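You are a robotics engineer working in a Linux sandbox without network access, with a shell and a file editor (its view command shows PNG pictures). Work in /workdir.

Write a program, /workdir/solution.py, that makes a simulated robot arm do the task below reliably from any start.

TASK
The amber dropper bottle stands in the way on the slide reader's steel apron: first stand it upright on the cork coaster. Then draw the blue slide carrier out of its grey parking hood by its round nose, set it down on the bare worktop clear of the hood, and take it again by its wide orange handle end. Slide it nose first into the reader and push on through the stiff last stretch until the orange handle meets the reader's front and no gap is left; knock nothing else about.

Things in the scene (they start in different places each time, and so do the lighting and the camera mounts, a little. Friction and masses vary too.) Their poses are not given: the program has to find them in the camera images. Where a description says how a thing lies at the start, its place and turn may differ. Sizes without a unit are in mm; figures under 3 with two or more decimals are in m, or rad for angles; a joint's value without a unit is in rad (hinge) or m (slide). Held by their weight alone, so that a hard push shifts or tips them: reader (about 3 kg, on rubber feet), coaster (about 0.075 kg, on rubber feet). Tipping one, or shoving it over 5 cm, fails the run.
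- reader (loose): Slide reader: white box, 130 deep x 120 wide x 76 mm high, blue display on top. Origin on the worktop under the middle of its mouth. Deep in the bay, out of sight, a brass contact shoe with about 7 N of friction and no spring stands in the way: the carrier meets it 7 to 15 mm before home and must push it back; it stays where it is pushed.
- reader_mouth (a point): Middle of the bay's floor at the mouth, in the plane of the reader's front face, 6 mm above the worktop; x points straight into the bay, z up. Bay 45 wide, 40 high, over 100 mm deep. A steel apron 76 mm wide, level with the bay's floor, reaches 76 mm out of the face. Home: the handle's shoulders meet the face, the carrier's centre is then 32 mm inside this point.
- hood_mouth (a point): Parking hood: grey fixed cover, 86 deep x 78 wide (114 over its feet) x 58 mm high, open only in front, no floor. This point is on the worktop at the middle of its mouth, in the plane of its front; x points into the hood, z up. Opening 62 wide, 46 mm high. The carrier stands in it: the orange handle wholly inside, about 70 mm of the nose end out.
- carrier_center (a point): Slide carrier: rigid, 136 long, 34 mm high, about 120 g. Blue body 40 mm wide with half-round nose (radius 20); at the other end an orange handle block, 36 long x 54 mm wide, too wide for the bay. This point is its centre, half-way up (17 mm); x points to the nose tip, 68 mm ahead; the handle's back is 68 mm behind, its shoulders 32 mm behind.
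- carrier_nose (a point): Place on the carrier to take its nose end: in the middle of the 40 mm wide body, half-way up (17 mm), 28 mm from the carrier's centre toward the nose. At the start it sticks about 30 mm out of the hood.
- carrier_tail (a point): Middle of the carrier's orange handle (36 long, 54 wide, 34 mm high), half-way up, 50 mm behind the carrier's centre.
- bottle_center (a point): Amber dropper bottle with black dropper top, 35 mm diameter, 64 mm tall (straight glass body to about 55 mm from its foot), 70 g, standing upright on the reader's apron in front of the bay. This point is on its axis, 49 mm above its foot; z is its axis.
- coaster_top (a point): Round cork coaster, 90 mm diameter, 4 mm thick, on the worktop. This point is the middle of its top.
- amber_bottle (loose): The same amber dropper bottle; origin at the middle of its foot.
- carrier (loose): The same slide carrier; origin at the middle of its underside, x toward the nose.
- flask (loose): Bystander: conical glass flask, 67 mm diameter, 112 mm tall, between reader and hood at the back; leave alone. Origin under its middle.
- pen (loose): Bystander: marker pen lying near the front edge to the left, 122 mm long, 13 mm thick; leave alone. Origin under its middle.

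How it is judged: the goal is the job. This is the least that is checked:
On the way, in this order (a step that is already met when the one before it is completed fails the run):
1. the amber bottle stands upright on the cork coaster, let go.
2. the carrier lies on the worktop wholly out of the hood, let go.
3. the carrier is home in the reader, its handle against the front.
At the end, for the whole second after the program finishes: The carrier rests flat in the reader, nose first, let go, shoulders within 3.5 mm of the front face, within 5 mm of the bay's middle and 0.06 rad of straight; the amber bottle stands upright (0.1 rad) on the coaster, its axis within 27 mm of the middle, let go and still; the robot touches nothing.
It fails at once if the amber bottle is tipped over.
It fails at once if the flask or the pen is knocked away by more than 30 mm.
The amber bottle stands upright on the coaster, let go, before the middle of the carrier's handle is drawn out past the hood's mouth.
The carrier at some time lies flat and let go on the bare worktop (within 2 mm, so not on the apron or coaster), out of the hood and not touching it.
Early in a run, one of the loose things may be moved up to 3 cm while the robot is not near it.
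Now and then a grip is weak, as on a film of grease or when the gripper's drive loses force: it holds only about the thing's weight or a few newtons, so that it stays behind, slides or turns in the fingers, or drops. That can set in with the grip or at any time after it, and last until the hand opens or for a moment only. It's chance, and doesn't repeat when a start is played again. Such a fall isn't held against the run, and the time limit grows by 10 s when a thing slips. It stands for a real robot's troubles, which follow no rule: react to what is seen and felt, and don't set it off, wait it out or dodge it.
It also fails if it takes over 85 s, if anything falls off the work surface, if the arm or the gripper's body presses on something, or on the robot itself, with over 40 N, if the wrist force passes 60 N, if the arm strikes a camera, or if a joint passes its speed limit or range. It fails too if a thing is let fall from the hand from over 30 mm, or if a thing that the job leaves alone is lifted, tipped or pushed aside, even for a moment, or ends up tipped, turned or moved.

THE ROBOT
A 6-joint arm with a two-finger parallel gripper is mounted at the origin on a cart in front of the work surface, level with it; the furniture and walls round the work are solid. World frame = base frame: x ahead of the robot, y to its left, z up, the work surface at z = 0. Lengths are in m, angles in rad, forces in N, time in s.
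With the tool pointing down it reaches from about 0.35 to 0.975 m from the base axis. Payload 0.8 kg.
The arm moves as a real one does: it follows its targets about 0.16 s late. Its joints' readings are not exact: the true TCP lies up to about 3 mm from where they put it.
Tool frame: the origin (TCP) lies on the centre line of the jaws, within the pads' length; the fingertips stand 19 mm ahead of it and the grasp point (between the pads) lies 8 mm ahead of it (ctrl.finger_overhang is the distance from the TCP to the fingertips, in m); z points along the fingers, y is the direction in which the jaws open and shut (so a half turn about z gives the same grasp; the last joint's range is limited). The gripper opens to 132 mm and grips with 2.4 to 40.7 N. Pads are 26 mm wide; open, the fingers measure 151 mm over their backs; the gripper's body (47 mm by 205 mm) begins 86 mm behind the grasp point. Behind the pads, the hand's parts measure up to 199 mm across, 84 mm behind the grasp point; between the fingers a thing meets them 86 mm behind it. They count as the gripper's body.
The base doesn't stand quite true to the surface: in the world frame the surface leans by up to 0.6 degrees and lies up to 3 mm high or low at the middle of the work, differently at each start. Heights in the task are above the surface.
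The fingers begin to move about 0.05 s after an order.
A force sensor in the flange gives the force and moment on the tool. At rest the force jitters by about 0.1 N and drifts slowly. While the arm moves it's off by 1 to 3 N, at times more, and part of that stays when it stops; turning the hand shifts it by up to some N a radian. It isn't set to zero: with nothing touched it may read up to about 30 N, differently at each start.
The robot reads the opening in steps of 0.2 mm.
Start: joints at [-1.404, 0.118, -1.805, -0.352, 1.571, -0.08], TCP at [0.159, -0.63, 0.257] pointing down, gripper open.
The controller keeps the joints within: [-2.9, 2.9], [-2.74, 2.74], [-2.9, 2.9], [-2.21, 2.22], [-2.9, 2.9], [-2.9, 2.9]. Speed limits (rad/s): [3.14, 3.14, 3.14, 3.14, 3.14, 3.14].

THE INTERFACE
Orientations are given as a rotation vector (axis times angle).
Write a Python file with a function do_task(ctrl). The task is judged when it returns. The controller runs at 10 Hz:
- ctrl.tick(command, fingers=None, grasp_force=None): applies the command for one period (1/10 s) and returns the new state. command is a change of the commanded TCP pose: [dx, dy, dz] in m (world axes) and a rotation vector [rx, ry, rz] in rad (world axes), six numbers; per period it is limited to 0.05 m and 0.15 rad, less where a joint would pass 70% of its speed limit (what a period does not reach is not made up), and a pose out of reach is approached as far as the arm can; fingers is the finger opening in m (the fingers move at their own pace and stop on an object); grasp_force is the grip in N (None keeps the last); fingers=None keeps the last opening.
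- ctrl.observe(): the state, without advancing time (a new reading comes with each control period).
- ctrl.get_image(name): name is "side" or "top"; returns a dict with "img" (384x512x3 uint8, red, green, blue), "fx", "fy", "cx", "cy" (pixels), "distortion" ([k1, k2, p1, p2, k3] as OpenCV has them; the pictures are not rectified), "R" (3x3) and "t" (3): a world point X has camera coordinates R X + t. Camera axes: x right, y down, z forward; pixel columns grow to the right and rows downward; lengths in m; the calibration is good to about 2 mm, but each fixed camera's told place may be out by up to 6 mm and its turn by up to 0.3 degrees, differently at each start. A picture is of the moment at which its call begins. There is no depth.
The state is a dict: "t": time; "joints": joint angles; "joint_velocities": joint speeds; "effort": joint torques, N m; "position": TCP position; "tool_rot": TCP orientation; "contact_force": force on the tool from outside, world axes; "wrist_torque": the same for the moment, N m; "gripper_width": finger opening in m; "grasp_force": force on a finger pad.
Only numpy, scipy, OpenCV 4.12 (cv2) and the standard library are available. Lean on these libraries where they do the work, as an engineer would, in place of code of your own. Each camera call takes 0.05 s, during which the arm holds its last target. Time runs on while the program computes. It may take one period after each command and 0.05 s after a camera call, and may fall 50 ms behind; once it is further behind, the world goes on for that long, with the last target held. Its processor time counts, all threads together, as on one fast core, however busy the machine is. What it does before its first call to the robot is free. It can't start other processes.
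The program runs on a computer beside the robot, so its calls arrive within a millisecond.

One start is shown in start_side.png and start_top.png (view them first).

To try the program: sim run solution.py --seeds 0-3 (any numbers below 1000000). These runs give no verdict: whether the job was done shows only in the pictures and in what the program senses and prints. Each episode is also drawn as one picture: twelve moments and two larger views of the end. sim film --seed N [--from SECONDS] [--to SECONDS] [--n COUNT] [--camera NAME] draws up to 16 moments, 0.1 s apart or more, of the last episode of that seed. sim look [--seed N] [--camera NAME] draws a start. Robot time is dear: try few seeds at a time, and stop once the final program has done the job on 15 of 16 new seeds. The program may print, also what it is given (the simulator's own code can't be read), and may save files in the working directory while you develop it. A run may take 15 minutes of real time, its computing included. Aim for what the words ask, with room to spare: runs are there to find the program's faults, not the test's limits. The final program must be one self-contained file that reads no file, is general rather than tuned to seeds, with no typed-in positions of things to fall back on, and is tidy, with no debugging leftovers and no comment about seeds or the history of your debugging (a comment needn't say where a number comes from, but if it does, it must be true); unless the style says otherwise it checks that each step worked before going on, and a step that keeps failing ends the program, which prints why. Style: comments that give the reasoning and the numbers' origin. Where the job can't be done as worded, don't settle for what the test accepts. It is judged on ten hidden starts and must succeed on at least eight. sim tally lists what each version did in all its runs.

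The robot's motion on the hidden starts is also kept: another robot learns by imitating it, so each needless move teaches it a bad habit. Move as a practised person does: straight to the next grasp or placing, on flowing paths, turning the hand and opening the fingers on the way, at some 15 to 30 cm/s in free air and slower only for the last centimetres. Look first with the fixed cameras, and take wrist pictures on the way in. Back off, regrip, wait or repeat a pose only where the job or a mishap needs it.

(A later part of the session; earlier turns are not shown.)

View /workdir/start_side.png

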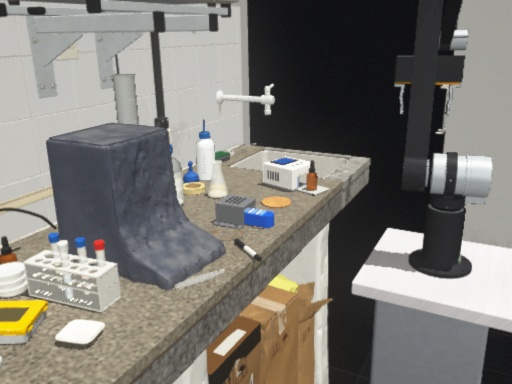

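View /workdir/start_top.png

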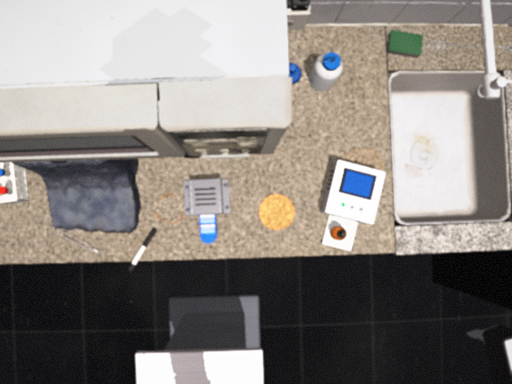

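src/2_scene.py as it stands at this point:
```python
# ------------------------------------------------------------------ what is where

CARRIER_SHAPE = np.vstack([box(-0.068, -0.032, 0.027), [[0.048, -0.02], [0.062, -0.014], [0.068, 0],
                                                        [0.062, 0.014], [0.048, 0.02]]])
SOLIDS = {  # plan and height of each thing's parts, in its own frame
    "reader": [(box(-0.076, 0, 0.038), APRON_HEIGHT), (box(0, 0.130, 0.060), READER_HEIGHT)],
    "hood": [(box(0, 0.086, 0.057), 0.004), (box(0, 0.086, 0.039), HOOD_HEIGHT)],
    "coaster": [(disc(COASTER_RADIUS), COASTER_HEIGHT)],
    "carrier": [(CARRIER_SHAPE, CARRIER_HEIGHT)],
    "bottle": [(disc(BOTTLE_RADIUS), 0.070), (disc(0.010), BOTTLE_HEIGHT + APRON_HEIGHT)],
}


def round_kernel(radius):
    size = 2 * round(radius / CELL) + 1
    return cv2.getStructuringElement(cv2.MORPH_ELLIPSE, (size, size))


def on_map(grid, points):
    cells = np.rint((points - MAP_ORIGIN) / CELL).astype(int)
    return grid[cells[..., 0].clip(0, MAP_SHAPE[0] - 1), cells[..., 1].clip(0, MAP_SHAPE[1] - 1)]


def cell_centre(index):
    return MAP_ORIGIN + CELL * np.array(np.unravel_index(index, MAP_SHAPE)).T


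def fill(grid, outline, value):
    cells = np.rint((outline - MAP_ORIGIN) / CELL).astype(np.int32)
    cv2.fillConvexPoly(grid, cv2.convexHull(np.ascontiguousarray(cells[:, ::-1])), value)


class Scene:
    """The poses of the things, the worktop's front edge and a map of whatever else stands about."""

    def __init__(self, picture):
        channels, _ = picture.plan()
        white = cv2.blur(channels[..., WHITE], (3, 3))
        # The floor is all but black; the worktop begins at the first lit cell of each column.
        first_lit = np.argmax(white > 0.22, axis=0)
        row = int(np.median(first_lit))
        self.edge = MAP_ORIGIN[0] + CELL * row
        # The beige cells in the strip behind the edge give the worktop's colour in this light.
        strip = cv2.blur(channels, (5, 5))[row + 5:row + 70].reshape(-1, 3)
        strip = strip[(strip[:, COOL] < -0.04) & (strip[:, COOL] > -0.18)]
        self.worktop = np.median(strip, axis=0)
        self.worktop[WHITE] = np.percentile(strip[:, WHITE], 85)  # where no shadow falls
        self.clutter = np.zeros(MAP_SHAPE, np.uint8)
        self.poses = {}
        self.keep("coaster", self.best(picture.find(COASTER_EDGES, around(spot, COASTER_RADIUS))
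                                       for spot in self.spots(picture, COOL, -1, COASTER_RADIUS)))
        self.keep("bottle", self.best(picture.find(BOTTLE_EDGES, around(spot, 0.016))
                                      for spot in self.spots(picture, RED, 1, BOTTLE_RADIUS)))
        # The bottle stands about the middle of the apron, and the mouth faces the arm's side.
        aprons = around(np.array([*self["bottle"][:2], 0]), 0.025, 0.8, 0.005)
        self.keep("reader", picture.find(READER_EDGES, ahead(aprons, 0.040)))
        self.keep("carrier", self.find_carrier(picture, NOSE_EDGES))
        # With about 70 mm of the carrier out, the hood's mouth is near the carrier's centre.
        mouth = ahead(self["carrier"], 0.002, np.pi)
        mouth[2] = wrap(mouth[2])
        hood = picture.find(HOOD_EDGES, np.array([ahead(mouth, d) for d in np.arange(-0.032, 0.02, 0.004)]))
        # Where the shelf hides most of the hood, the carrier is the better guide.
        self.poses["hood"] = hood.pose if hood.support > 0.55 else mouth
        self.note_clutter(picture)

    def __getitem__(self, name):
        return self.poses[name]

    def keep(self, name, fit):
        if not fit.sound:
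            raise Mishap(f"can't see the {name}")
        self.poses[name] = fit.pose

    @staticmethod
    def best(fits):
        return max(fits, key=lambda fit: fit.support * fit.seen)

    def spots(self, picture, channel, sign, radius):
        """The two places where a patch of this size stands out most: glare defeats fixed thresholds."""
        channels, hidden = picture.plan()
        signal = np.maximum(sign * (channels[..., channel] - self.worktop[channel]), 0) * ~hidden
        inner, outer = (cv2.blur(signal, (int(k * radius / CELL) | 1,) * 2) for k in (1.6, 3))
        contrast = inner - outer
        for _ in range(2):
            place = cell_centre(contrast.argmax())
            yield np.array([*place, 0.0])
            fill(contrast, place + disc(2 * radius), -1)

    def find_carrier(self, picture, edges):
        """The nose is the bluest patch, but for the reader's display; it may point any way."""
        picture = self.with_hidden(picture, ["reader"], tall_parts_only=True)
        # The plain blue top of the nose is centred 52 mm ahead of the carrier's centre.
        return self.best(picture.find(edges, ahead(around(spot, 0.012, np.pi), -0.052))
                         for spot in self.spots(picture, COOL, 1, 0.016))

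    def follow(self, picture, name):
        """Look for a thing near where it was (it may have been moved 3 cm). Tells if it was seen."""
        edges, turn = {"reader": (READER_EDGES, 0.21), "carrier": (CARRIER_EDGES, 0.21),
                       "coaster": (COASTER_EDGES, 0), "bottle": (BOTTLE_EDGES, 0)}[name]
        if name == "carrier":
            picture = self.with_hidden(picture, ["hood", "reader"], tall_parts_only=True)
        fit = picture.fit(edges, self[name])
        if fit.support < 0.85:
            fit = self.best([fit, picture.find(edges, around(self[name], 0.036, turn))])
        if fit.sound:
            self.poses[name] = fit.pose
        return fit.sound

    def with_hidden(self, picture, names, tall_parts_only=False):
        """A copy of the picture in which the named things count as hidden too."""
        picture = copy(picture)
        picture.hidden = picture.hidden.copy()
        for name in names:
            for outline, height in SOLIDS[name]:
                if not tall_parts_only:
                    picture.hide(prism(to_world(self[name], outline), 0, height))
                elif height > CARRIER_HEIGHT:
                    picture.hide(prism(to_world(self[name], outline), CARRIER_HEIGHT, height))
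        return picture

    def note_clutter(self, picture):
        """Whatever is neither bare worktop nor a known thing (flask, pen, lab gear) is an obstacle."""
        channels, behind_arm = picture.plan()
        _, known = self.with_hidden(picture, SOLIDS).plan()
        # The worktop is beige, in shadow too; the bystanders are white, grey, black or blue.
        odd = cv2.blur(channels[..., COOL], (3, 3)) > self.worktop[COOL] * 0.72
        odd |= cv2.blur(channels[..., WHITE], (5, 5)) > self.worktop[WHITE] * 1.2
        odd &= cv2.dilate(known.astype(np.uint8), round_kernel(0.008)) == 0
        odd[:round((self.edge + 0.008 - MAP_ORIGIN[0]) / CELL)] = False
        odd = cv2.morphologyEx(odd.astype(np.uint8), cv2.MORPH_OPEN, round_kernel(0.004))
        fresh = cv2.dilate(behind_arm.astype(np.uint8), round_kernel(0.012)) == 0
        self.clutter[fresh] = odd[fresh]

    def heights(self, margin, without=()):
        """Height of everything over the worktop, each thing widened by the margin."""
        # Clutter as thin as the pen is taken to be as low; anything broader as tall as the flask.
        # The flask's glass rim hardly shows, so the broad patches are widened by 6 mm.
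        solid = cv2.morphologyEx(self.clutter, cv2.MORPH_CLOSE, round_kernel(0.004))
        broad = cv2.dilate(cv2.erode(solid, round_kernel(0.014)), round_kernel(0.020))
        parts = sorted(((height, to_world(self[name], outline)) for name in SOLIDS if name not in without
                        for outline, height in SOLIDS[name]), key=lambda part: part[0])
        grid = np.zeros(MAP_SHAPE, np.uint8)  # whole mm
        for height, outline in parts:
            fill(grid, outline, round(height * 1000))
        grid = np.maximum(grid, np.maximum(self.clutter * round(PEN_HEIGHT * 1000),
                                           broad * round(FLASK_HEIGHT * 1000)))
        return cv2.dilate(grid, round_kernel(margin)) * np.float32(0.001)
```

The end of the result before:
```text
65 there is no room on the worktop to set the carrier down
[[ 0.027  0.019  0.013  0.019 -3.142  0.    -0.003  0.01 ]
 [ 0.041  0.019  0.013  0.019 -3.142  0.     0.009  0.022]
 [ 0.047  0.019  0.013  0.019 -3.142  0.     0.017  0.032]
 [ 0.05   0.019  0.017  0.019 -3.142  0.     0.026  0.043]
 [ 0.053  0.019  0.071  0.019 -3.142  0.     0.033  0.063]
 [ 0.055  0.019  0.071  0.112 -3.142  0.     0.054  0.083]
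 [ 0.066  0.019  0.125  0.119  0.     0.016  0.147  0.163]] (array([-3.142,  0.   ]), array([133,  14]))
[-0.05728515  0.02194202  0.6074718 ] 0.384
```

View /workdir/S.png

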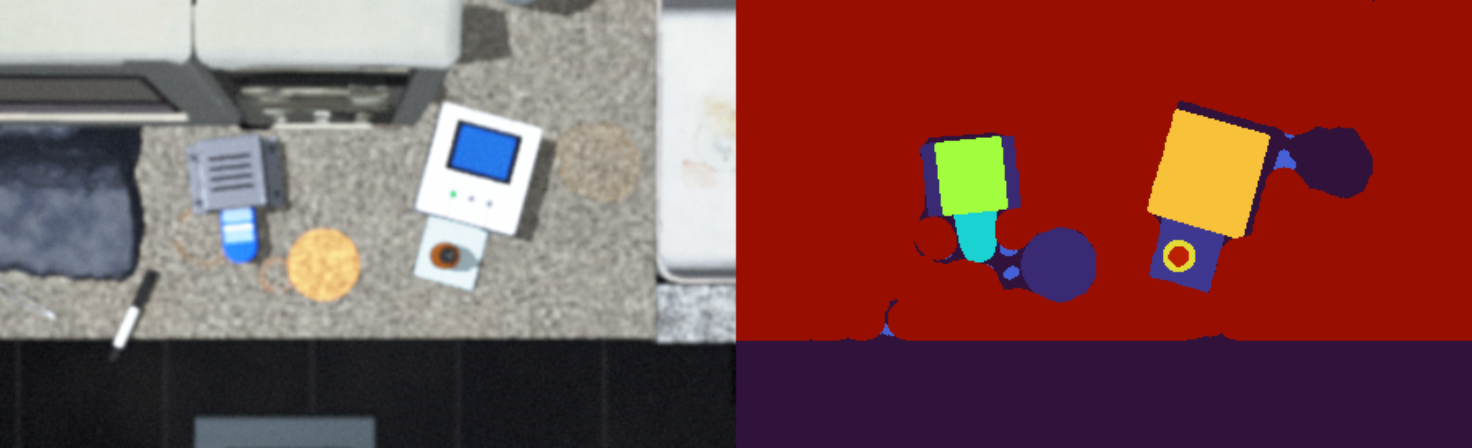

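```bash
cd /workdir; python3 - <<'E'
p='src/2_scene.py';s=open(p).read()
a=s.index("        # The beige cells");b=s.index("        self.clutter = np.zeros")
s=s[:a]+'''        # The first 5 cm are mostly bare, which gives the worktop's colour in this light.
        smooth = cv2.blur(channels, (5, 5))
        self.worktop = np.median(smooth[row + 5:row + 25], axis=(0, 1))
        strip = smooth[row + 5:row + 80]
        bare = np.abs(strip[..., COOL] - self.worktop[COOL]) < 0.015
        self.worktop[WHITE] = np.percentile(strip[bare, WHITE], 85)  # where no shadow falls
'''+s[b:]
s=s.replace("> self.worktop[COOL] * 0.72","> self.worktop[COOL] + max(0.022, -0.3 * self.worktop[COOL])")
open(p,'w').write(s)
E
cat > src/4_arm.py <<'E'
# ------------------------------------------------------------------ the arm

FREE_SPEED, CARRY_SPEED, BOTTLE_SPEED, DRAW_SPEED = 0.27, 0.22, 0.17, 0.12
ACCELERATION, BRAKING, CORNERING = 0.7, 0.45, 0.9
# Contact measured about 7 N a mm, and the arm runs 0.16 s late: at this speed a touch stays near 10 N.
TOUCH_SPEED, TOUCH_FORCE = 0.014, 2.5
BUMP_FORCE = 14.0  # well over the sensor's 1 to 3 N of error in motion
METRIC = np.array([1, 1, 1, TURN_LENGTH])


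def rounded(waypoints, spacing=0.002):
    """The path through the waypoints, evenly sampled, its corners rounded over about 10 mm."""
    waypoints = np.asarray(waypoints)
    run = np.r_[0, np.cumsum(np.linalg.norm(np.diff(waypoints, axis=0) * METRIC, axis=1) + 1e-9)]
    even = np.linspace(0, run[-1], int(run[-1] / spacing) + 3)
    path = np.stack([np.interp(even, run, column) for column in waypoints.T], 1)
    # Mirroring the path through its ends keeps the ends where they are.
    padded = np.pad(path, ((20, 20), (0, 0)), "reflect", reflect_type="odd")
    return gaussian_filter1d(padded, 4.5, axis=0)[20:-20]


class Arm:
    """The hand, always pointing down, steered in the top camera's frame."""

    def __init__(self, ctrl):
        self.ctrl = ctrl
        self.state = ctrl.observe()
        self.command = np.array(START_COMMAND)
        self.offset = np.zeros(4)    # the hand as the camera sees it, less the hand as the joints tell it
        self.velocity = np.zeros(4)  # of the command
        self.fingers = self.grip_force = None

    @property
    def target(self):
        return self.command + self.offset

    @property
    def axes(self):
        return Rotation.from_rotvec(self.state["tool_rot"]).as_matrix()

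    @property
    def pose(self):
        axes = self.axes
        yaw = self.command[3] + wrap(np.arctan2(axes[1, 0], axes[0, 0]) - self.command[3])
        return np.array([*self.state["position"], yaw]) + self.offset

    @property
    def force(self):
        return np.array(self.state["contact_force"])

    @property
    def width(self):
        return self.state["gripper_width"]

    def step(self, change=(0, 0, 0, 0)):
        self.state = self.ctrl.tick([*change[:3], 0, 0, change[3]], self.fingers, self.grip_force)
        self.command += change
        self.velocity = np.array(change) / PERIOD

    def halt(self):
        """Stop where the hand is: the target runs ahead of it, and is taken back."""
        self.step(np.clip(self.pose - self.target, -0.028, 0.028) * [1, 1, 1, 0])
        self.velocity = np.zeros(4)

    def follow(self, waypoints, speed, end_speed=0.0, watch=None, bump=BUMP_FORCE):
        """Move through the waypoints. Breaks off, still moving, and says False once watch() is true."""
        path = rounded(waypoints)
        steps = np.diff(path, axis=0) * METRIC
        lengths = np.linalg.norm(steps, axis=1) + 1e-9
        run = np.r_[0, np.cumsum(lengths)]
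        bends = np.linalg.norm(np.diff(steps / lengths[:, None], axis=0), axis=1) / lengths[1:]
        squares = np.r_[np.linalg.norm(self.velocity * METRIC) ** 2,
                        np.minimum(speed ** 2, CORNERING / (bends + 1e-6)), end_speed ** 2]
        # The fastest profile that can brake for every limit ahead and speed up from every limit behind.
        squares = np.minimum.accumulate((squares + 2 * BRAKING * run)[::-1])[::-1] - 2 * BRAKING * run
        squares = np.minimum.accumulate(squares - 2 * ACCELERATION * run) + 2 * ACCELERATION * run
        speeds = np.sqrt(np.maximum(squares, 1e-6))
        times = np.r_[0, np.cumsum(2 * lengths / (speeds[1:] + speeds[:-1]))]
        unloaded = self.force
        for t in np.linspace(0, times[-1], int(np.ceil(times[-1] / PERIOD)) + 1)[1:]:
            self.step(np.array([np.interp(t, times, column) for column in path.T]) - self.target)
            if np.linalg.norm(self.force - unloaded) > bump:
                self.halt()
                raise Mishap("the hand or its load ran into something")
            if watch and watch():
                return False
        return True

    def settle(self):
        """Let the arm catch up with its target."""
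        for _ in range(6):
            if np.linalg.norm((self.pose - self.target) * METRIC) < 0.0025:
                break
            self.step()

    def touch_down(self, lowest, firm_above=np.inf):
        """Lower until the load is borne, and return that height (None if it never is).

        Above the height firm_above a light contact doesn't count: it is one end of a load
        that hangs askew, and pressing on lays it flat.
        """
        unloaded = self.force[2]
        while self.pose[2] > lowest:
            self.step([0, 0, -TOUCH_SPEED * PERIOD, 0])
            if self.force[2] - unloaded > (BUMP_FORCE if self.pose[2] > firm_above else TOUCH_FORCE):
                height = self.pose[2]
                self.step([0, 0, height - self.target[2], 0])
                self.velocity = np.zeros(4)
                return height
        return None

    def grip(self, width, force, meanwhile=None):
        """Close the fingers, and check that they stop at the expected width."""
        self.fingers, self.grip_force = 0.0, force
        self.step()
        if meanwhile:
            meanwhile()
        for _ in range(12):
            before = self.width
            self.step()
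            if before - self.width < 0.0005 and self.state["grasp_force"] > 1:
                break
        if abs(self.width - width) > 0.004:
            raise Mishap(f"the fingers closed to {self.width * 1000:.0f} mm, not {width * 1000:.0f}")

    def release(self, opening):
        self.fingers = opening
        for _ in range(8):
            self.step()
            if self.width > opening - 0.004:
                break

    def look(self):
        """A top picture with the arm masked out; the hand in it renews the camera's offset."""
        picture = Picture(self.ctrl.get_image("top"))
        hand = self.pose
        plate = np.array([*(hand[:3] - PLATE_ABOVE_TCP * self.axes[:, 2]), hand[3]])
        # The camera's told pose can be out by 13 mm at first; later only a little is left.
        reaches = (0.004, 0.004) if self.offset.any() else (0.014, 0.008, 0.004)
        fit = picture.fit(PLATE_EDGES, flat(plate), plate[2], reaches)
        if fit.support > 0.7 and fit.seen > 0.9:
            self.offset += at_height(fit.pose - flat(plate), 0)
        hand, z = flat(self.pose), hand[2]
        arm = np.array([*hand[:2], self.state["joints"][0]])
        for frame, outline, low, high in (
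                (hand, box(-0.015, 0.015, self.width / 2 + 0.012), -TIPS_AHEAD, PALM_BEHIND),
                (hand, box(-0.026, 0.026, 0.106), PALM_BEHIND, PLATE_ABOVE_TCP),
                (arm, box(-0.15, 0.028, 0.032), PLATE_ABOVE_TCP, 0.26),             # wrist
                (arm, box(-0.40, -0.12, 0.075) - [0, 0.035], PLATE_ABOVE_TCP, 0.34)):  # forearm
            picture.hide(prism(to_world(frame, outline), z + low, z + high))
        return picture


E
cat > src/5_job.py <<'E'
# ------------------------------------------------------------------ the job

TRIES = 4
BOTTLE_GRIP, CARRIER_GRIP = 20.0, 40.0  # the carrier is held off its centre and needs all there is
# The shoe takes about 7 N; the reader's 3 kg on rubber should stand some 20 N.
PUSH_FORCE, HOME_FORCE = 17.0, 13.0


class Job:
    def __init__(self, ctrl):
        self.ctrl, self.arm = ctrl, Arm(ctrl)
        self.scene = None
        self.level = 0.0           # the worktop's height where the carrier last lay, as the arm tells it
        self.astride = False       # the open hand stands at the carrier's nose, having just set it down
        self.rested = False        # the carrier has been set down on the worktop and let go

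    def run(self):
        self.attempt("find the things", self.survey, self.arm.step)
        self.attempt("stand the bottle on the coaster", self.move_bottle, self.recover_bottle)
        self.attempt("load the carrier into the reader", self.load_carrier, self.recover_carrier)

    @staticmethod
    def attempt(what, action, recover):
        for tries_left in reversed(range(TRIES)):
            try:
                return action()
            except Mishap as mishap:
                print(f"Trying to {what}: {mishap}.")
                try:
                    recover()
                except Mishap as second:
                    print(f"Putting that right: {second}.")
                if not tries_left:
                    raise GiveUp(f"could not {what} in {TRIES} tries") from mishap

    def survey(self):
        self.scene = Scene(self.arm.look())

    def refresh(self, *names):
        """Look again for things that may have been moved; tells which of them were seen."""
        picture = self.arm.look()
        return picture, [self.scene.follow(picture, name) for name in names]

    def travel(self, goal, load, speed, without=(), **options):
        """Route from where the target is now; an arm in motion keeps its direction for a moment."""
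        arm = self.arm
        lead = arm.target + arm.velocity * 0.06
        route = plan_route(lead, goal, load, self.scene.heights(MARGIN, without), self.scene.edge)
        return arm.follow([arm.target, *route], speed, **options)

    def reach(self, goal, opening, **options):
        """Take the empty hand to a pose, setting the fingers on the way."""
        self.arm.fingers = opening
        return self.travel(goal, Load(hand_points(opening)), FREE_SPEED, **options)

    def hand_at(self, poses, z):
        """The hand pose for the first of a run of grasp poses, turned so that joint 6 can do them all."""
        turn = half_turns_for(np.array(poses), self.arm.target[3])
        if turn is None:
            raise GiveUp("the wrist can't turn as far as it would have to")
        return at_height(ahead(poses[0], 0, turn), z)

    def stand_back(self):
        """Withdraw the open hand up and towards the base, out of the top camera's way."""
        x, y, _, yaw = self.arm.target
        bearing = np.arctan2(y, x)
        place = max(np.hypot(x, y) - 0.15, INNER_REACH) * heading(bearing)
        across = at_height([*place, yaw + wrap(-2 * yaw) / 2], 0.12)
        self.reach(self.hand_at([flat(across)], across[2]), self.arm.fingers)
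        self.arm.settle()

    # ---- the bottle

    def over_bottle(self):
        # With the jaws parallel to the reader's front, neither finger has to go between it and the bottle.
        return self.hand_at([[*self.scene["bottle"][:2], self.scene["reader"][2]]], APRON_HEIGHT + BOTTLE_HOLD)

    def amber_top(self, place):
        """Height of the top of the amber glass about a place, by the side camera (None if there is none)."""
        picture = Picture(self.ctrl.get_image("side"))
        sight = place[:2] - picture.eye[:2]
        across = np.array([*turned(sight / np.linalg.norm(sight), np.pi / 2), 0])
        heights = np.arange(0.025, 0.105, 0.001)
        channels, _ = picture.resample([*place[:2], heights[0]] - 0.028 * across, [0, 0, 0.001],
                                       0.001 * across, (len(heights), 57))
        # In this camera amber measured 0.24 to 0.32 in RED, and cork under 0.18.
        rows = np.flatnonzero((channels[..., RED] > 0.19).sum(1) >= 4)
        return heights[rows[-1]] if len(rows) > 8 else None

    def move_bottle(self):
        arm, scene = self.arm, self.scene
        # One more look on the way in, when the hand is in the picture but doesn't yet hide the bottle.
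        goal = self.over_bottle()
        if not self.reach(goal, OPEN_BOTTLE, watch=lambda: np.linalg.norm((arm.pose - goal)[:2]) < 0.15):
            self.refresh("bottle", "reader")
            self.reach(self.over_bottle(), OPEN_BOTTLE)
        arm.settle()
        arm.grip(2 * BOTTLE_RADIUS, BOTTLE_GRIP,
                 meanwhile=lambda: scene.note_clutter(self.refresh("coaster", "carrier")[0]))
        self.carry_bottle()
        landed = arm.touch_down(COASTER_HEIGHT + BOTTLE_HOLD - 0.014)
        if landed is None:
            raise Mishap("the bottle didn't come to stand on anything")
        scene.poses["bottle"] = flat(arm.pose)
        arm.release(OPEN_BOTTLE)
        scene.note_clutter(self.refresh("coaster", "carrier")[0])
        if np.linalg.norm(scene["bottle"][:2] - scene["coaster"][:2]) > 0.021:
            raise Mishap("the bottle is off the coaster's middle")

    def carry_bottle(self):
        """Carry the bottle to just above the coaster, watching that it doesn't sink in the fingers."""
        arm, scene = self.arm, self.scene
        width, top = arm.width, self.amber_top(arm.pose)
        checked, start_z = arm.pose, arm.pose[2]

        def check_grip():
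            nonlocal checked
            sunk = 0.0
            if top is not None and np.linalg.norm((arm.pose - checked)[:3]) > (0.008 if checked[2] == start_z else 0.04):
                checked, now = arm.pose, self.amber_top(arm.pose)
                sunk = np.inf if now is None else top + arm.pose[2] - start_z - now
            if abs(arm.width - width) > 0.002 or sunk > 0.008:
                arm.halt()
                raise Mishap("the bottle slipped")

        for _ in range(2):
            spot = bottle_spot(scene)
            self.travel(np.array([*spot, COASTER_HEIGHT + BOTTLE_HOLD + 0.006, arm.target[3]]), BOTTLE_LOAD,
                        BOTTLE_SPEED, ["bottle"], end_speed=TOUCH_SPEED, watch=check_grip)
            self.refresh("coaster")
            if np.linalg.norm(bottle_spot(scene) - spot) < 0.007:
                break

    def recover_bottle(self):
        """Stand a bottle that is still between the pads on level ground, let go and look again."""
        arm, scene = self.arm, self.scene
        if arm.fingers == 0 and arm.width > 0.030:
            heights, kernel = scene.heights(0, without=["bottle"]), round_kernel(BOTTLE_RADIUS + 0.004)
            # A bottle that slid to the ground can be dragged down a step but not up one.
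            level = (cv2.dilate(heights, kernel) == cv2.erode(heights, kernel)) & (
                heights <= on_map(heights, arm.pose[:2]))
            places = cell_centre(np.flatnonzero(level))
            places = places[places[:, 0] > scene.edge + 0.025]
            place = places[np.argmin(np.linalg.norm(places - arm.pose[:2], axis=1))]
            arm.follow([arm.target, [*place, *arm.target[2:]]], 0.06)
            arm.touch_down(BOTTLE_HOLD - 0.010)
        scene.poses["bottle"] = flat(arm.pose)
        arm.release(OPEN_BOTTLE)
        self.stand_back()
        picture, _ = self.refresh("coaster", "reader")
        fit = scene.find_bottle(picture)
        if not fit.sound or (self.amber_top(fit.pose) or 0) < 0.05:
            raise GiveUp("the bottle is not to be seen standing")
        scene.poses["bottle"] = fit.pose

    # ---- the carrier

    def load_carrier(self):
        if not self.rested or not self.handle_is_free():
            self.rest_carrier()
        if to_local(self.scene["reader"], self.scene["carrier"][:2])[0] < -CARRIER_HALF_LENGTH or not self.in_line():
            self.take_handle(to_bay=True)
            self.present_to_bay()
        else:
            self.take_handle(to_bay=False)
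        self.slide_home()
        self.leave_and_check()

    def in_line(self):
        reader, carrier = self.scene["reader"], self.scene["carrier"]
        x, y = to_local(reader, carrier[:2])
        return x > -0.1 and abs(y) < 0.012 and abs(wrap(carrier[2] - reader[2])) < 0.25

    def handle_run(self):
        """The grasp poses from taking the handle to pushing it home."""
        carrier, bay = self.scene["carrier"], before_bay(self.scene)
        bay[2] = carrier[2] + wrap(bay[2] - carrier[2])
        return [ahead(carrier, HANDLE), ahead(bay, HANDLE), ahead(bay, HANDLE + INSERTION)]

    def handle_is_free(self):
        run = self.handle_run()
        needed = lowest_tcp(self.scene.heights(0.002, without=["carrier"]), hand_points(OPEN_HANDLE), run[0])
        return self.in_line() or (needed < CARRIER_HOLD and half_turns_for(np.array(run), 0) is not None)

    def holding(self):
        """A watch for a move: the width changes if the carrier leaves the pads or twists between them."""
        arm, width = self.arm, self.arm.width

        def check():
            if abs(arm.width - width) > 0.004:
                arm.halt()
                raise Mishap("the carrier slipped from the fingers")
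        return check

    def held_pose(self, grip, turn):
        return ahead(ahead(flat(self.arm.target), 0, -turn), -grip)

    def check_hold(self, picture, grip, turn):
        """Where along the carrier the pads really are; the jaws fix the rest of its pose."""
        arm = self.arm
        expected = ahead(ahead(flat(arm.pose), 0, -turn), -grip)
        picture = self.scene.with_hidden(picture, ["hood", "reader"], tall_parts_only=True)
        guesses = np.array([ahead(expected, d) for d in sorted(np.arange(-0.04, 0.041, 0.002), key=abs)])
        fit = picture.find(CARRIER_EDGES, guesses, arm.pose[2] - CARRIER_HOLD - self.level)
        slid = to_local(expected, fit.pose[:2])[0]
        if fit.seen > 0.2 and (fit.support < 0.4 or abs(slid) > 0.008):
            raise Mishap("the carrier has moved in the fingers")
        return grip - slid if fit.sound else grip

    def rest_carrier(self):
        """Draw the carrier out by its nose and set it down on the worktop."""
        arm, scene = self.arm, self.scene
        carrier, hood = scene["carrier"].copy(), scene["hood"]
        carrier[2] %= 2 * np.pi
        x, y = to_local(hood, carrier[:2])
        parked = x > -CARRIER_HALF_LENGTH - 0.008 and abs(y) < 0.02 and abs(wrap(carrier[2] - hood[2])) > 2.8
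        if parked:  # the jaws square the carrier to themselves, so they are squared to the hood
            carrier[2] += wrap(hood[2] + np.pi - carrier[2])
        grasp = self.hand_at([ahead(carrier, NOSE)], self.level + CARRIER_HOLD)
        turn = grasp[3] - carrier[2]
        clear_of_bottle = scene["bottle"][:2]
        if not self.reach(grasp, OPEN_NOSE, watch=lambda: np.linalg.norm(arm.pose[:2] - clear_of_bottle) > 0.02):
            if (self.amber_top(scene["bottle"]) or 0) < 0.05:
                arm.halt()
                raise GiveUp("the bottle is not standing on the coaster")
            self.reach(grasp, OPEN_NOSE)
        arm.settle()
        out = drawn_out(scene, carrier) if parked else carrier
        plan = {}
        arm.grip(BODY_WIDTH, CARRIER_GRIP, meanwhile=lambda: plan.update(rest=choose_rest(scene, out, turn)))
        rest, grip, watch = plan["rest"], NOSE, self.holding()
        if parked:
            # Half of the hood's 12 mm of headroom takes the carrier over the coaster's rim.
            raised = arm.target + [0, 0, 0.006, 0]
            arm.follow([arm.target, raised, raised + [*(out - carrier)[:2], 0, 0]], DRAW_SPEED, watch=watch)
            arm.settle()
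            grip = self.check_hold(arm.look(), grip, turn)
            behind = drawn_out(scene, self.held_pose(grip, turn)) - self.held_pose(grip, turn)
            if np.linalg.norm(behind) > 0.003:
                arm.follow([arm.target, arm.target + at_height(behind, 0)], DRAW_SPEED, watch=watch)
        above = at_height(ahead(rest, grip, turn), self.level + CARRIER_HOLD + 0.005)
        self.travel(above, carrier_load(grip), CARRY_SPEED, ["carrier"], end_speed=TOUCH_SPEED, watch=watch)
        landed = arm.touch_down(self.level + CARRIER_HOLD - 0.012)
        if landed is None:
            raise Mishap("the carrier didn't come to lie on anything")
        scene.poses["carrier"] = rest = self.held_pose(grip, turn)
        arm.release(OPEN_HANDLE)
        picture, _ = self.refresh("reader")
        scene.poses["carrier"] = self.held_pose(self.check_hold(picture, grip, turn), turn)
        self.level, self.rested, self.astride = landed - CARRIER_HOLD, True, True

    def take_handle(self, to_bay):
        arm = self.arm
        run = self.handle_run()
        grasp = self.hand_at(run, self.level + CARRIER_HOLD + (0 if to_bay else APRON_HEIGHT))
        if self.astride and abs(grasp[3] - arm.target[3]) < 0.1:
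            arm.follow([arm.target, grasp], FREE_SPEED)  # the open fingers pass along its sides
        else:
            self.reach(grasp, OPEN_HANDLE)
        self.astride = False
        arm.settle()
        arm.grip(HANDLE_WIDTH, CARRIER_GRIP)

    def present_to_bay(self):
        """Carry the carrier to the bay's axis and find the apron's height with its nose end."""
        arm, scene = self.arm, self.scene
        turn = np.pi * round((arm.target[3] - scene["carrier"][2]) / np.pi)
        z = self.level + APRON_HEIGHT + CARRIER_HOLD

        def before(height):
            return at_height(ahead(self.handle_run()[1], 0, turn), z + height)

        self.travel(before(0.012), carrier_load(HANDLE), CARRY_SPEED, ["carrier"], watch=self.holding())
        picture, _ = self.refresh("reader")
        self.check_hold(picture, HANDLE, turn)
        arm.follow([arm.target, before(0.004)], DRAW_SPEED, TOUCH_SPEED)
        landed = arm.touch_down(z - 0.010)
        if landed is None:
            raise Mishap("the carrier didn't meet the apron")
        # Half of the bay's 6 mm of headroom would be ideal, but a low carrier is the safer error.
        arm.step([0, 0, landed + 0.002 - arm.target[2], 0])

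    def slide_home(self):
        """Feed the carrier along the bay, yielding sideways and up, until the shoulders bear on the front."""
        arm, reader = self.arm, self.scene["reader"]
        inward, sideways = (np.array([*heading(reader[2] + a), 0]) for a in (0, np.pi / 2))
        arm.step()
        unloaded, watch, speed, firm = arm.force, self.holding(), 0.0, 0
        for _ in range(70):
            force = arm.force - unloaded
            push = -force @ inward
            to_go = HOME_DEPTH + HANDLE - to_local(reader, arm.target[:2])[0]
            firm = firm + 1 if push > HOME_FORCE else 0
            if firm >= 3 or to_go < -0.014:
                break
            # Gently while the nose finds the mouth and from where it may meet the shoe; briskly between.
            limit = 0.05 if to_go > 0.085 else np.clip((to_go - 0.012) * 4, 0.02, 0.12)
            speed = min(speed + 0.04, limit, 0.04 * (1 - push / PUSH_FORCE) if push > 4 else np.inf)
            across = np.array([force @ sideways, force[2]])
            give = np.clip(0.00012 * (across - np.clip(across, -1.5, 1.5)), -0.001, 0.001)
            twist = np.clip(wrap(2 * (reader[2] - arm.target[3])) / 2, -0.02, 0.02)
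            arm.step([*(speed * PERIOD * inward + give[0] * sideways + [0, 0, give[1]]), twist])
            watch()
        arm.halt()
        if firm < 3 or to_go > 0.008:
            raise Mishap("the carrier stuck on its way in" if firm else "the carrier met no stop")

    def leave_and_check(self):
        """Let go, draw back, and measure the gap between shoulders and front."""
        arm, scene = self.arm, self.scene
        scene.poses["carrier"] = ahead(scene["reader"], HOME_DEPTH)
        arm.release(OPEN_HANDLE)
        back = at_height([*(-0.085 * heading(scene["reader"][2])), 0], 0)
        arm.follow([arm.target, arm.target + 0.15 * back + [0, 0, 0.035, 0], arm.target + back + [0, 0, 0.09, 0]], FREE_SPEED)
        arm.settle()
        picture, _ = self.refresh("reader")
        self.find_handle(picture)
        gap = HOME_DEPTH - to_local(scene["reader"], scene["carrier"][:2])[0]
        if gap > 0.002:
            raise Mishap(f"a gap of {gap * 1000:.1f} mm is left")
        print(f"The carrier is home (gap seen: {gap * 1000:.1f} mm).")

    def find_handle(self, picture):
        """Look for the carrier on the bay's axis."""
        scene = self.scene
        guesses = np.array([ahead(scene["reader"], d) for d in np.arange(HOME_DEPTH, -0.1, -0.002)])
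        picture = scene.with_hidden(picture, ["reader"], tall_parts_only=True)
        fit = picture.find(CARRIER_EDGES, guesses, APRON_HEIGHT)
        if fit.support < 0.6 or fit.seen < 0.1:
            raise Mishap("the carrier is not to be seen in the bay")
        scene.poses["carrier"] = fit.pose

    def recover_carrier(self):
        """Lay down a carrier that is still between the pads, let go and look again."""
        arm, scene = self.arm, self.scene
        self.astride = False
        if arm.fingers == 0 and arm.width > 0.030:
            flat_height = self.level + APRON_HEIGHT + CARRIER_HOLD + 0.004
            arm.touch_down(self.level + CARRIER_HOLD - 0.004, firm_above=flat_height)
        arm.release(OPEN_HANDLE + 0.004)
        scene.poses["carrier"] = flat(arm.pose)
        self.stand_back()
        picture, _ = self.refresh("reader", "coaster", "bottle")
        try:
            self.find_handle(picture)
        except Mishap:
            fit = scene.find_carrier(scene.with_hidden(picture, ["hood"], tall_parts_only=True), CARRIER_EDGES)
            if not fit.sound:
                raise GiveUp("the carrier is not to be seen lying flat") from None
            scene.poses["carrier"] = fit.pose


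def do_task(ctrl):
    try:
        Job(ctrl).run()
    except GiveUp as reason:
        print(f"Stopping: {reason}.")
E
python3 - <<'E'
p='src/2_scene.py';s=open(p).read()
s=s.replace('''        self.keep("bottle", self.best(picture.find(BOTTLE_EDGES, around(spot, 0.016))
                                      for spot in self.spots(picture, RED, 1, BOTTLE_RADIUS)))
''','''        self.keep("bottle", self.find_bottle(picture))
''').replace('''    def find_carrier(''','''    def find_bottle(self, picture):
        return self.best(picture.find(BOTTLE_EDGES, around(spot, 0.016))
                         for spot in self.spots(picture, RED, 1, BOTTLE_RADIUS))

    def find_carrier(''')
open(p,'w').write(s)
E
cat > devtail.py <<'E'


# ---------------- development logging only
import pickle as _p, time as _t, sys as _s, traceback as _tb, builtins as _b
_do=do_task
class _C:
    def __init__(s,c): s.c=c;s.log=[];s.ims=[];s.ev=[];s.arm=None
    def observe(s): return s.c.observe()
    def tick(s,cmd,f=None,g=None):
        st=s.c.tick(cmd,f,HOOK(s,g)); fr=_s._getframe(1);arm=fr.f_locals['self'];s.arm=arm;n=[]
        while fr and fr.f_code.co_name!='attempt': n.append(fr.f_code.co_name);fr=fr.f_back
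        s.names=n
        s.log.append((arm.command+np.array([*cmd[:3],cmd[5]]),arm.offset.copy(),st,'/'.join(n[:0:-1]),f));return st
    def get_image(s,n):
        st=s.c.observe();im=s.c.get_image(n);s.ims.append((n,st,im));return im
def HOOK(s,g): return g
def do_task(ctrl):
    c=_C(ctrl)
    def print_(*a): _b.print('%.1f'%ctrl.observe()['t'],*a)
    globals()['print']=print_
    def tr(cls,name,fmt):
        o=getattr(cls,name)
        def w(*a,**k):
            r=o(*a,**k);c.ev.append((c.log[-1][2]['t'] if c.log else 0,name+' '+fmt(a,r)));return r
        setattr(cls,name,w)
    R=lambda x:str(np.round(np.array(x,float)*1e3,1))
    tr(Picture,'fit',lambda a,r:'%s %s d%s sup %.2f seen %.2f'%([k for k,v in globals().items() if v is a[1]],R(r.pose),R(r.pose-a[2]),r.support,r.seen))
    tr(Job,'amber_top',lambda a,r:'%s z %s'%(r and R(r),R(a[0].arm.pose[2])))
    tr(Job,'check_hold',lambda a,r:R(r))
    tr(Arm,'touch_down',lambda a,r:str(r and R(r)))
    try:_do(c)
    except Exception:_b.print(_tb.format_exc())
    c.get_image('top');c.get_image('side')
    tag='%04d'%(abs(hash(c.ims[0][2]['t'].round(5).tobytes().hex()) if 0 else int(c.ims[0][2]['t'][0]*1e6))%10000)
    _b.print('log',tag);_p.dump((c.log,c.ims,c.ev),open('data/r%s.pkl'%tag,'wb'))
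E
cat > build.sh <<'E'
cd /workdir; cat src/[0-9]*.py > solution.py; cat solution.py devtail.py > dev.py
E
cat > show.py <<'E'
import pickle,sys,numpy as np
from scipy.spatial.transform import Rotation as Ro
np.set_printoptions(precision=1,suppress=True,linewidth=250,floatmode='fixed')
log,ims,ev=pickle.load(open('data/r%s.pkl'%sys.argv[1],'rb'));t0,t1=map(float,sys.argv[2:4]) if len(sys.argv)>2 else (0,99)
f0=log[0][2]['contact_force'];m0=log[0][2]['wrist_torque'];ev=list(ev)
for c,o,s,n,f in log:
    while ev and ev[0][0]<s['t']-1e-6:
        e=ev.pop(0)
        if t0<=e[0]<=t1:print('      >',e[1])
    if t0<=s['t']<=t1:print('%.2f'%s['t'],(c[:3]*1e3).round(),'%.2f'%c[3],'e',(s['position']-c[:3])*1e3,'F',s['contact_force']-f0,'M',(s['wrist_torque']-m0)*100,'w%.1f g%.0f'%(s['gripper_width']*1e3,s['grasp_force']),n[-34:])
for e in ev:
    if t0<=e[0]<=t1:print('      >',e[1])
E
python3 tp.py; sh build.sh; sim run dev.py --seeds 0
```

```text
[[ 0.032  0.019  0.013  0.019 -3.142  0.    -0.003  0.004]
 [ 0.047  0.019  0.013  0.019 -3.142  0.     0.009  0.021]
 [ 0.052  0.019  0.013  0.019 -3.142  0.     0.017  0.032]
 [ 0.056  0.019  0.017  0.019 -3.142  0.     0.026  0.043]
 [ 0.06   0.019  0.071  0.019 -3.142  0.     0.034  0.063]
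 [ 0.062  0.019  0.071  0.094 -2.199  0.     0.054  0.083]
 [ 0.067  0.019  0.125  0.119  0.     0.016  0.147  0.163]] (array([-3.142,  0.   ]), array([133,  15]))
seed 0: ran (29.7 s)
  peaks (forces smoothed over 0.04 s; joint_speed as a share of its limit): {'wrist_N': 17.27, 'joint_speed': 0.82}
  printed:
    10.9 Trying to load the carrier into the reader: the hand or its load ran into something.
    21.2 Trying to load the carrier into the reader: the hand or its load ran into something.
    28.3 Stopping: the carrier is not to be seen lying flat.
    log 8138
seed 0 drawn, picture: /workdir/pics/film_10_0.png
1 run
```

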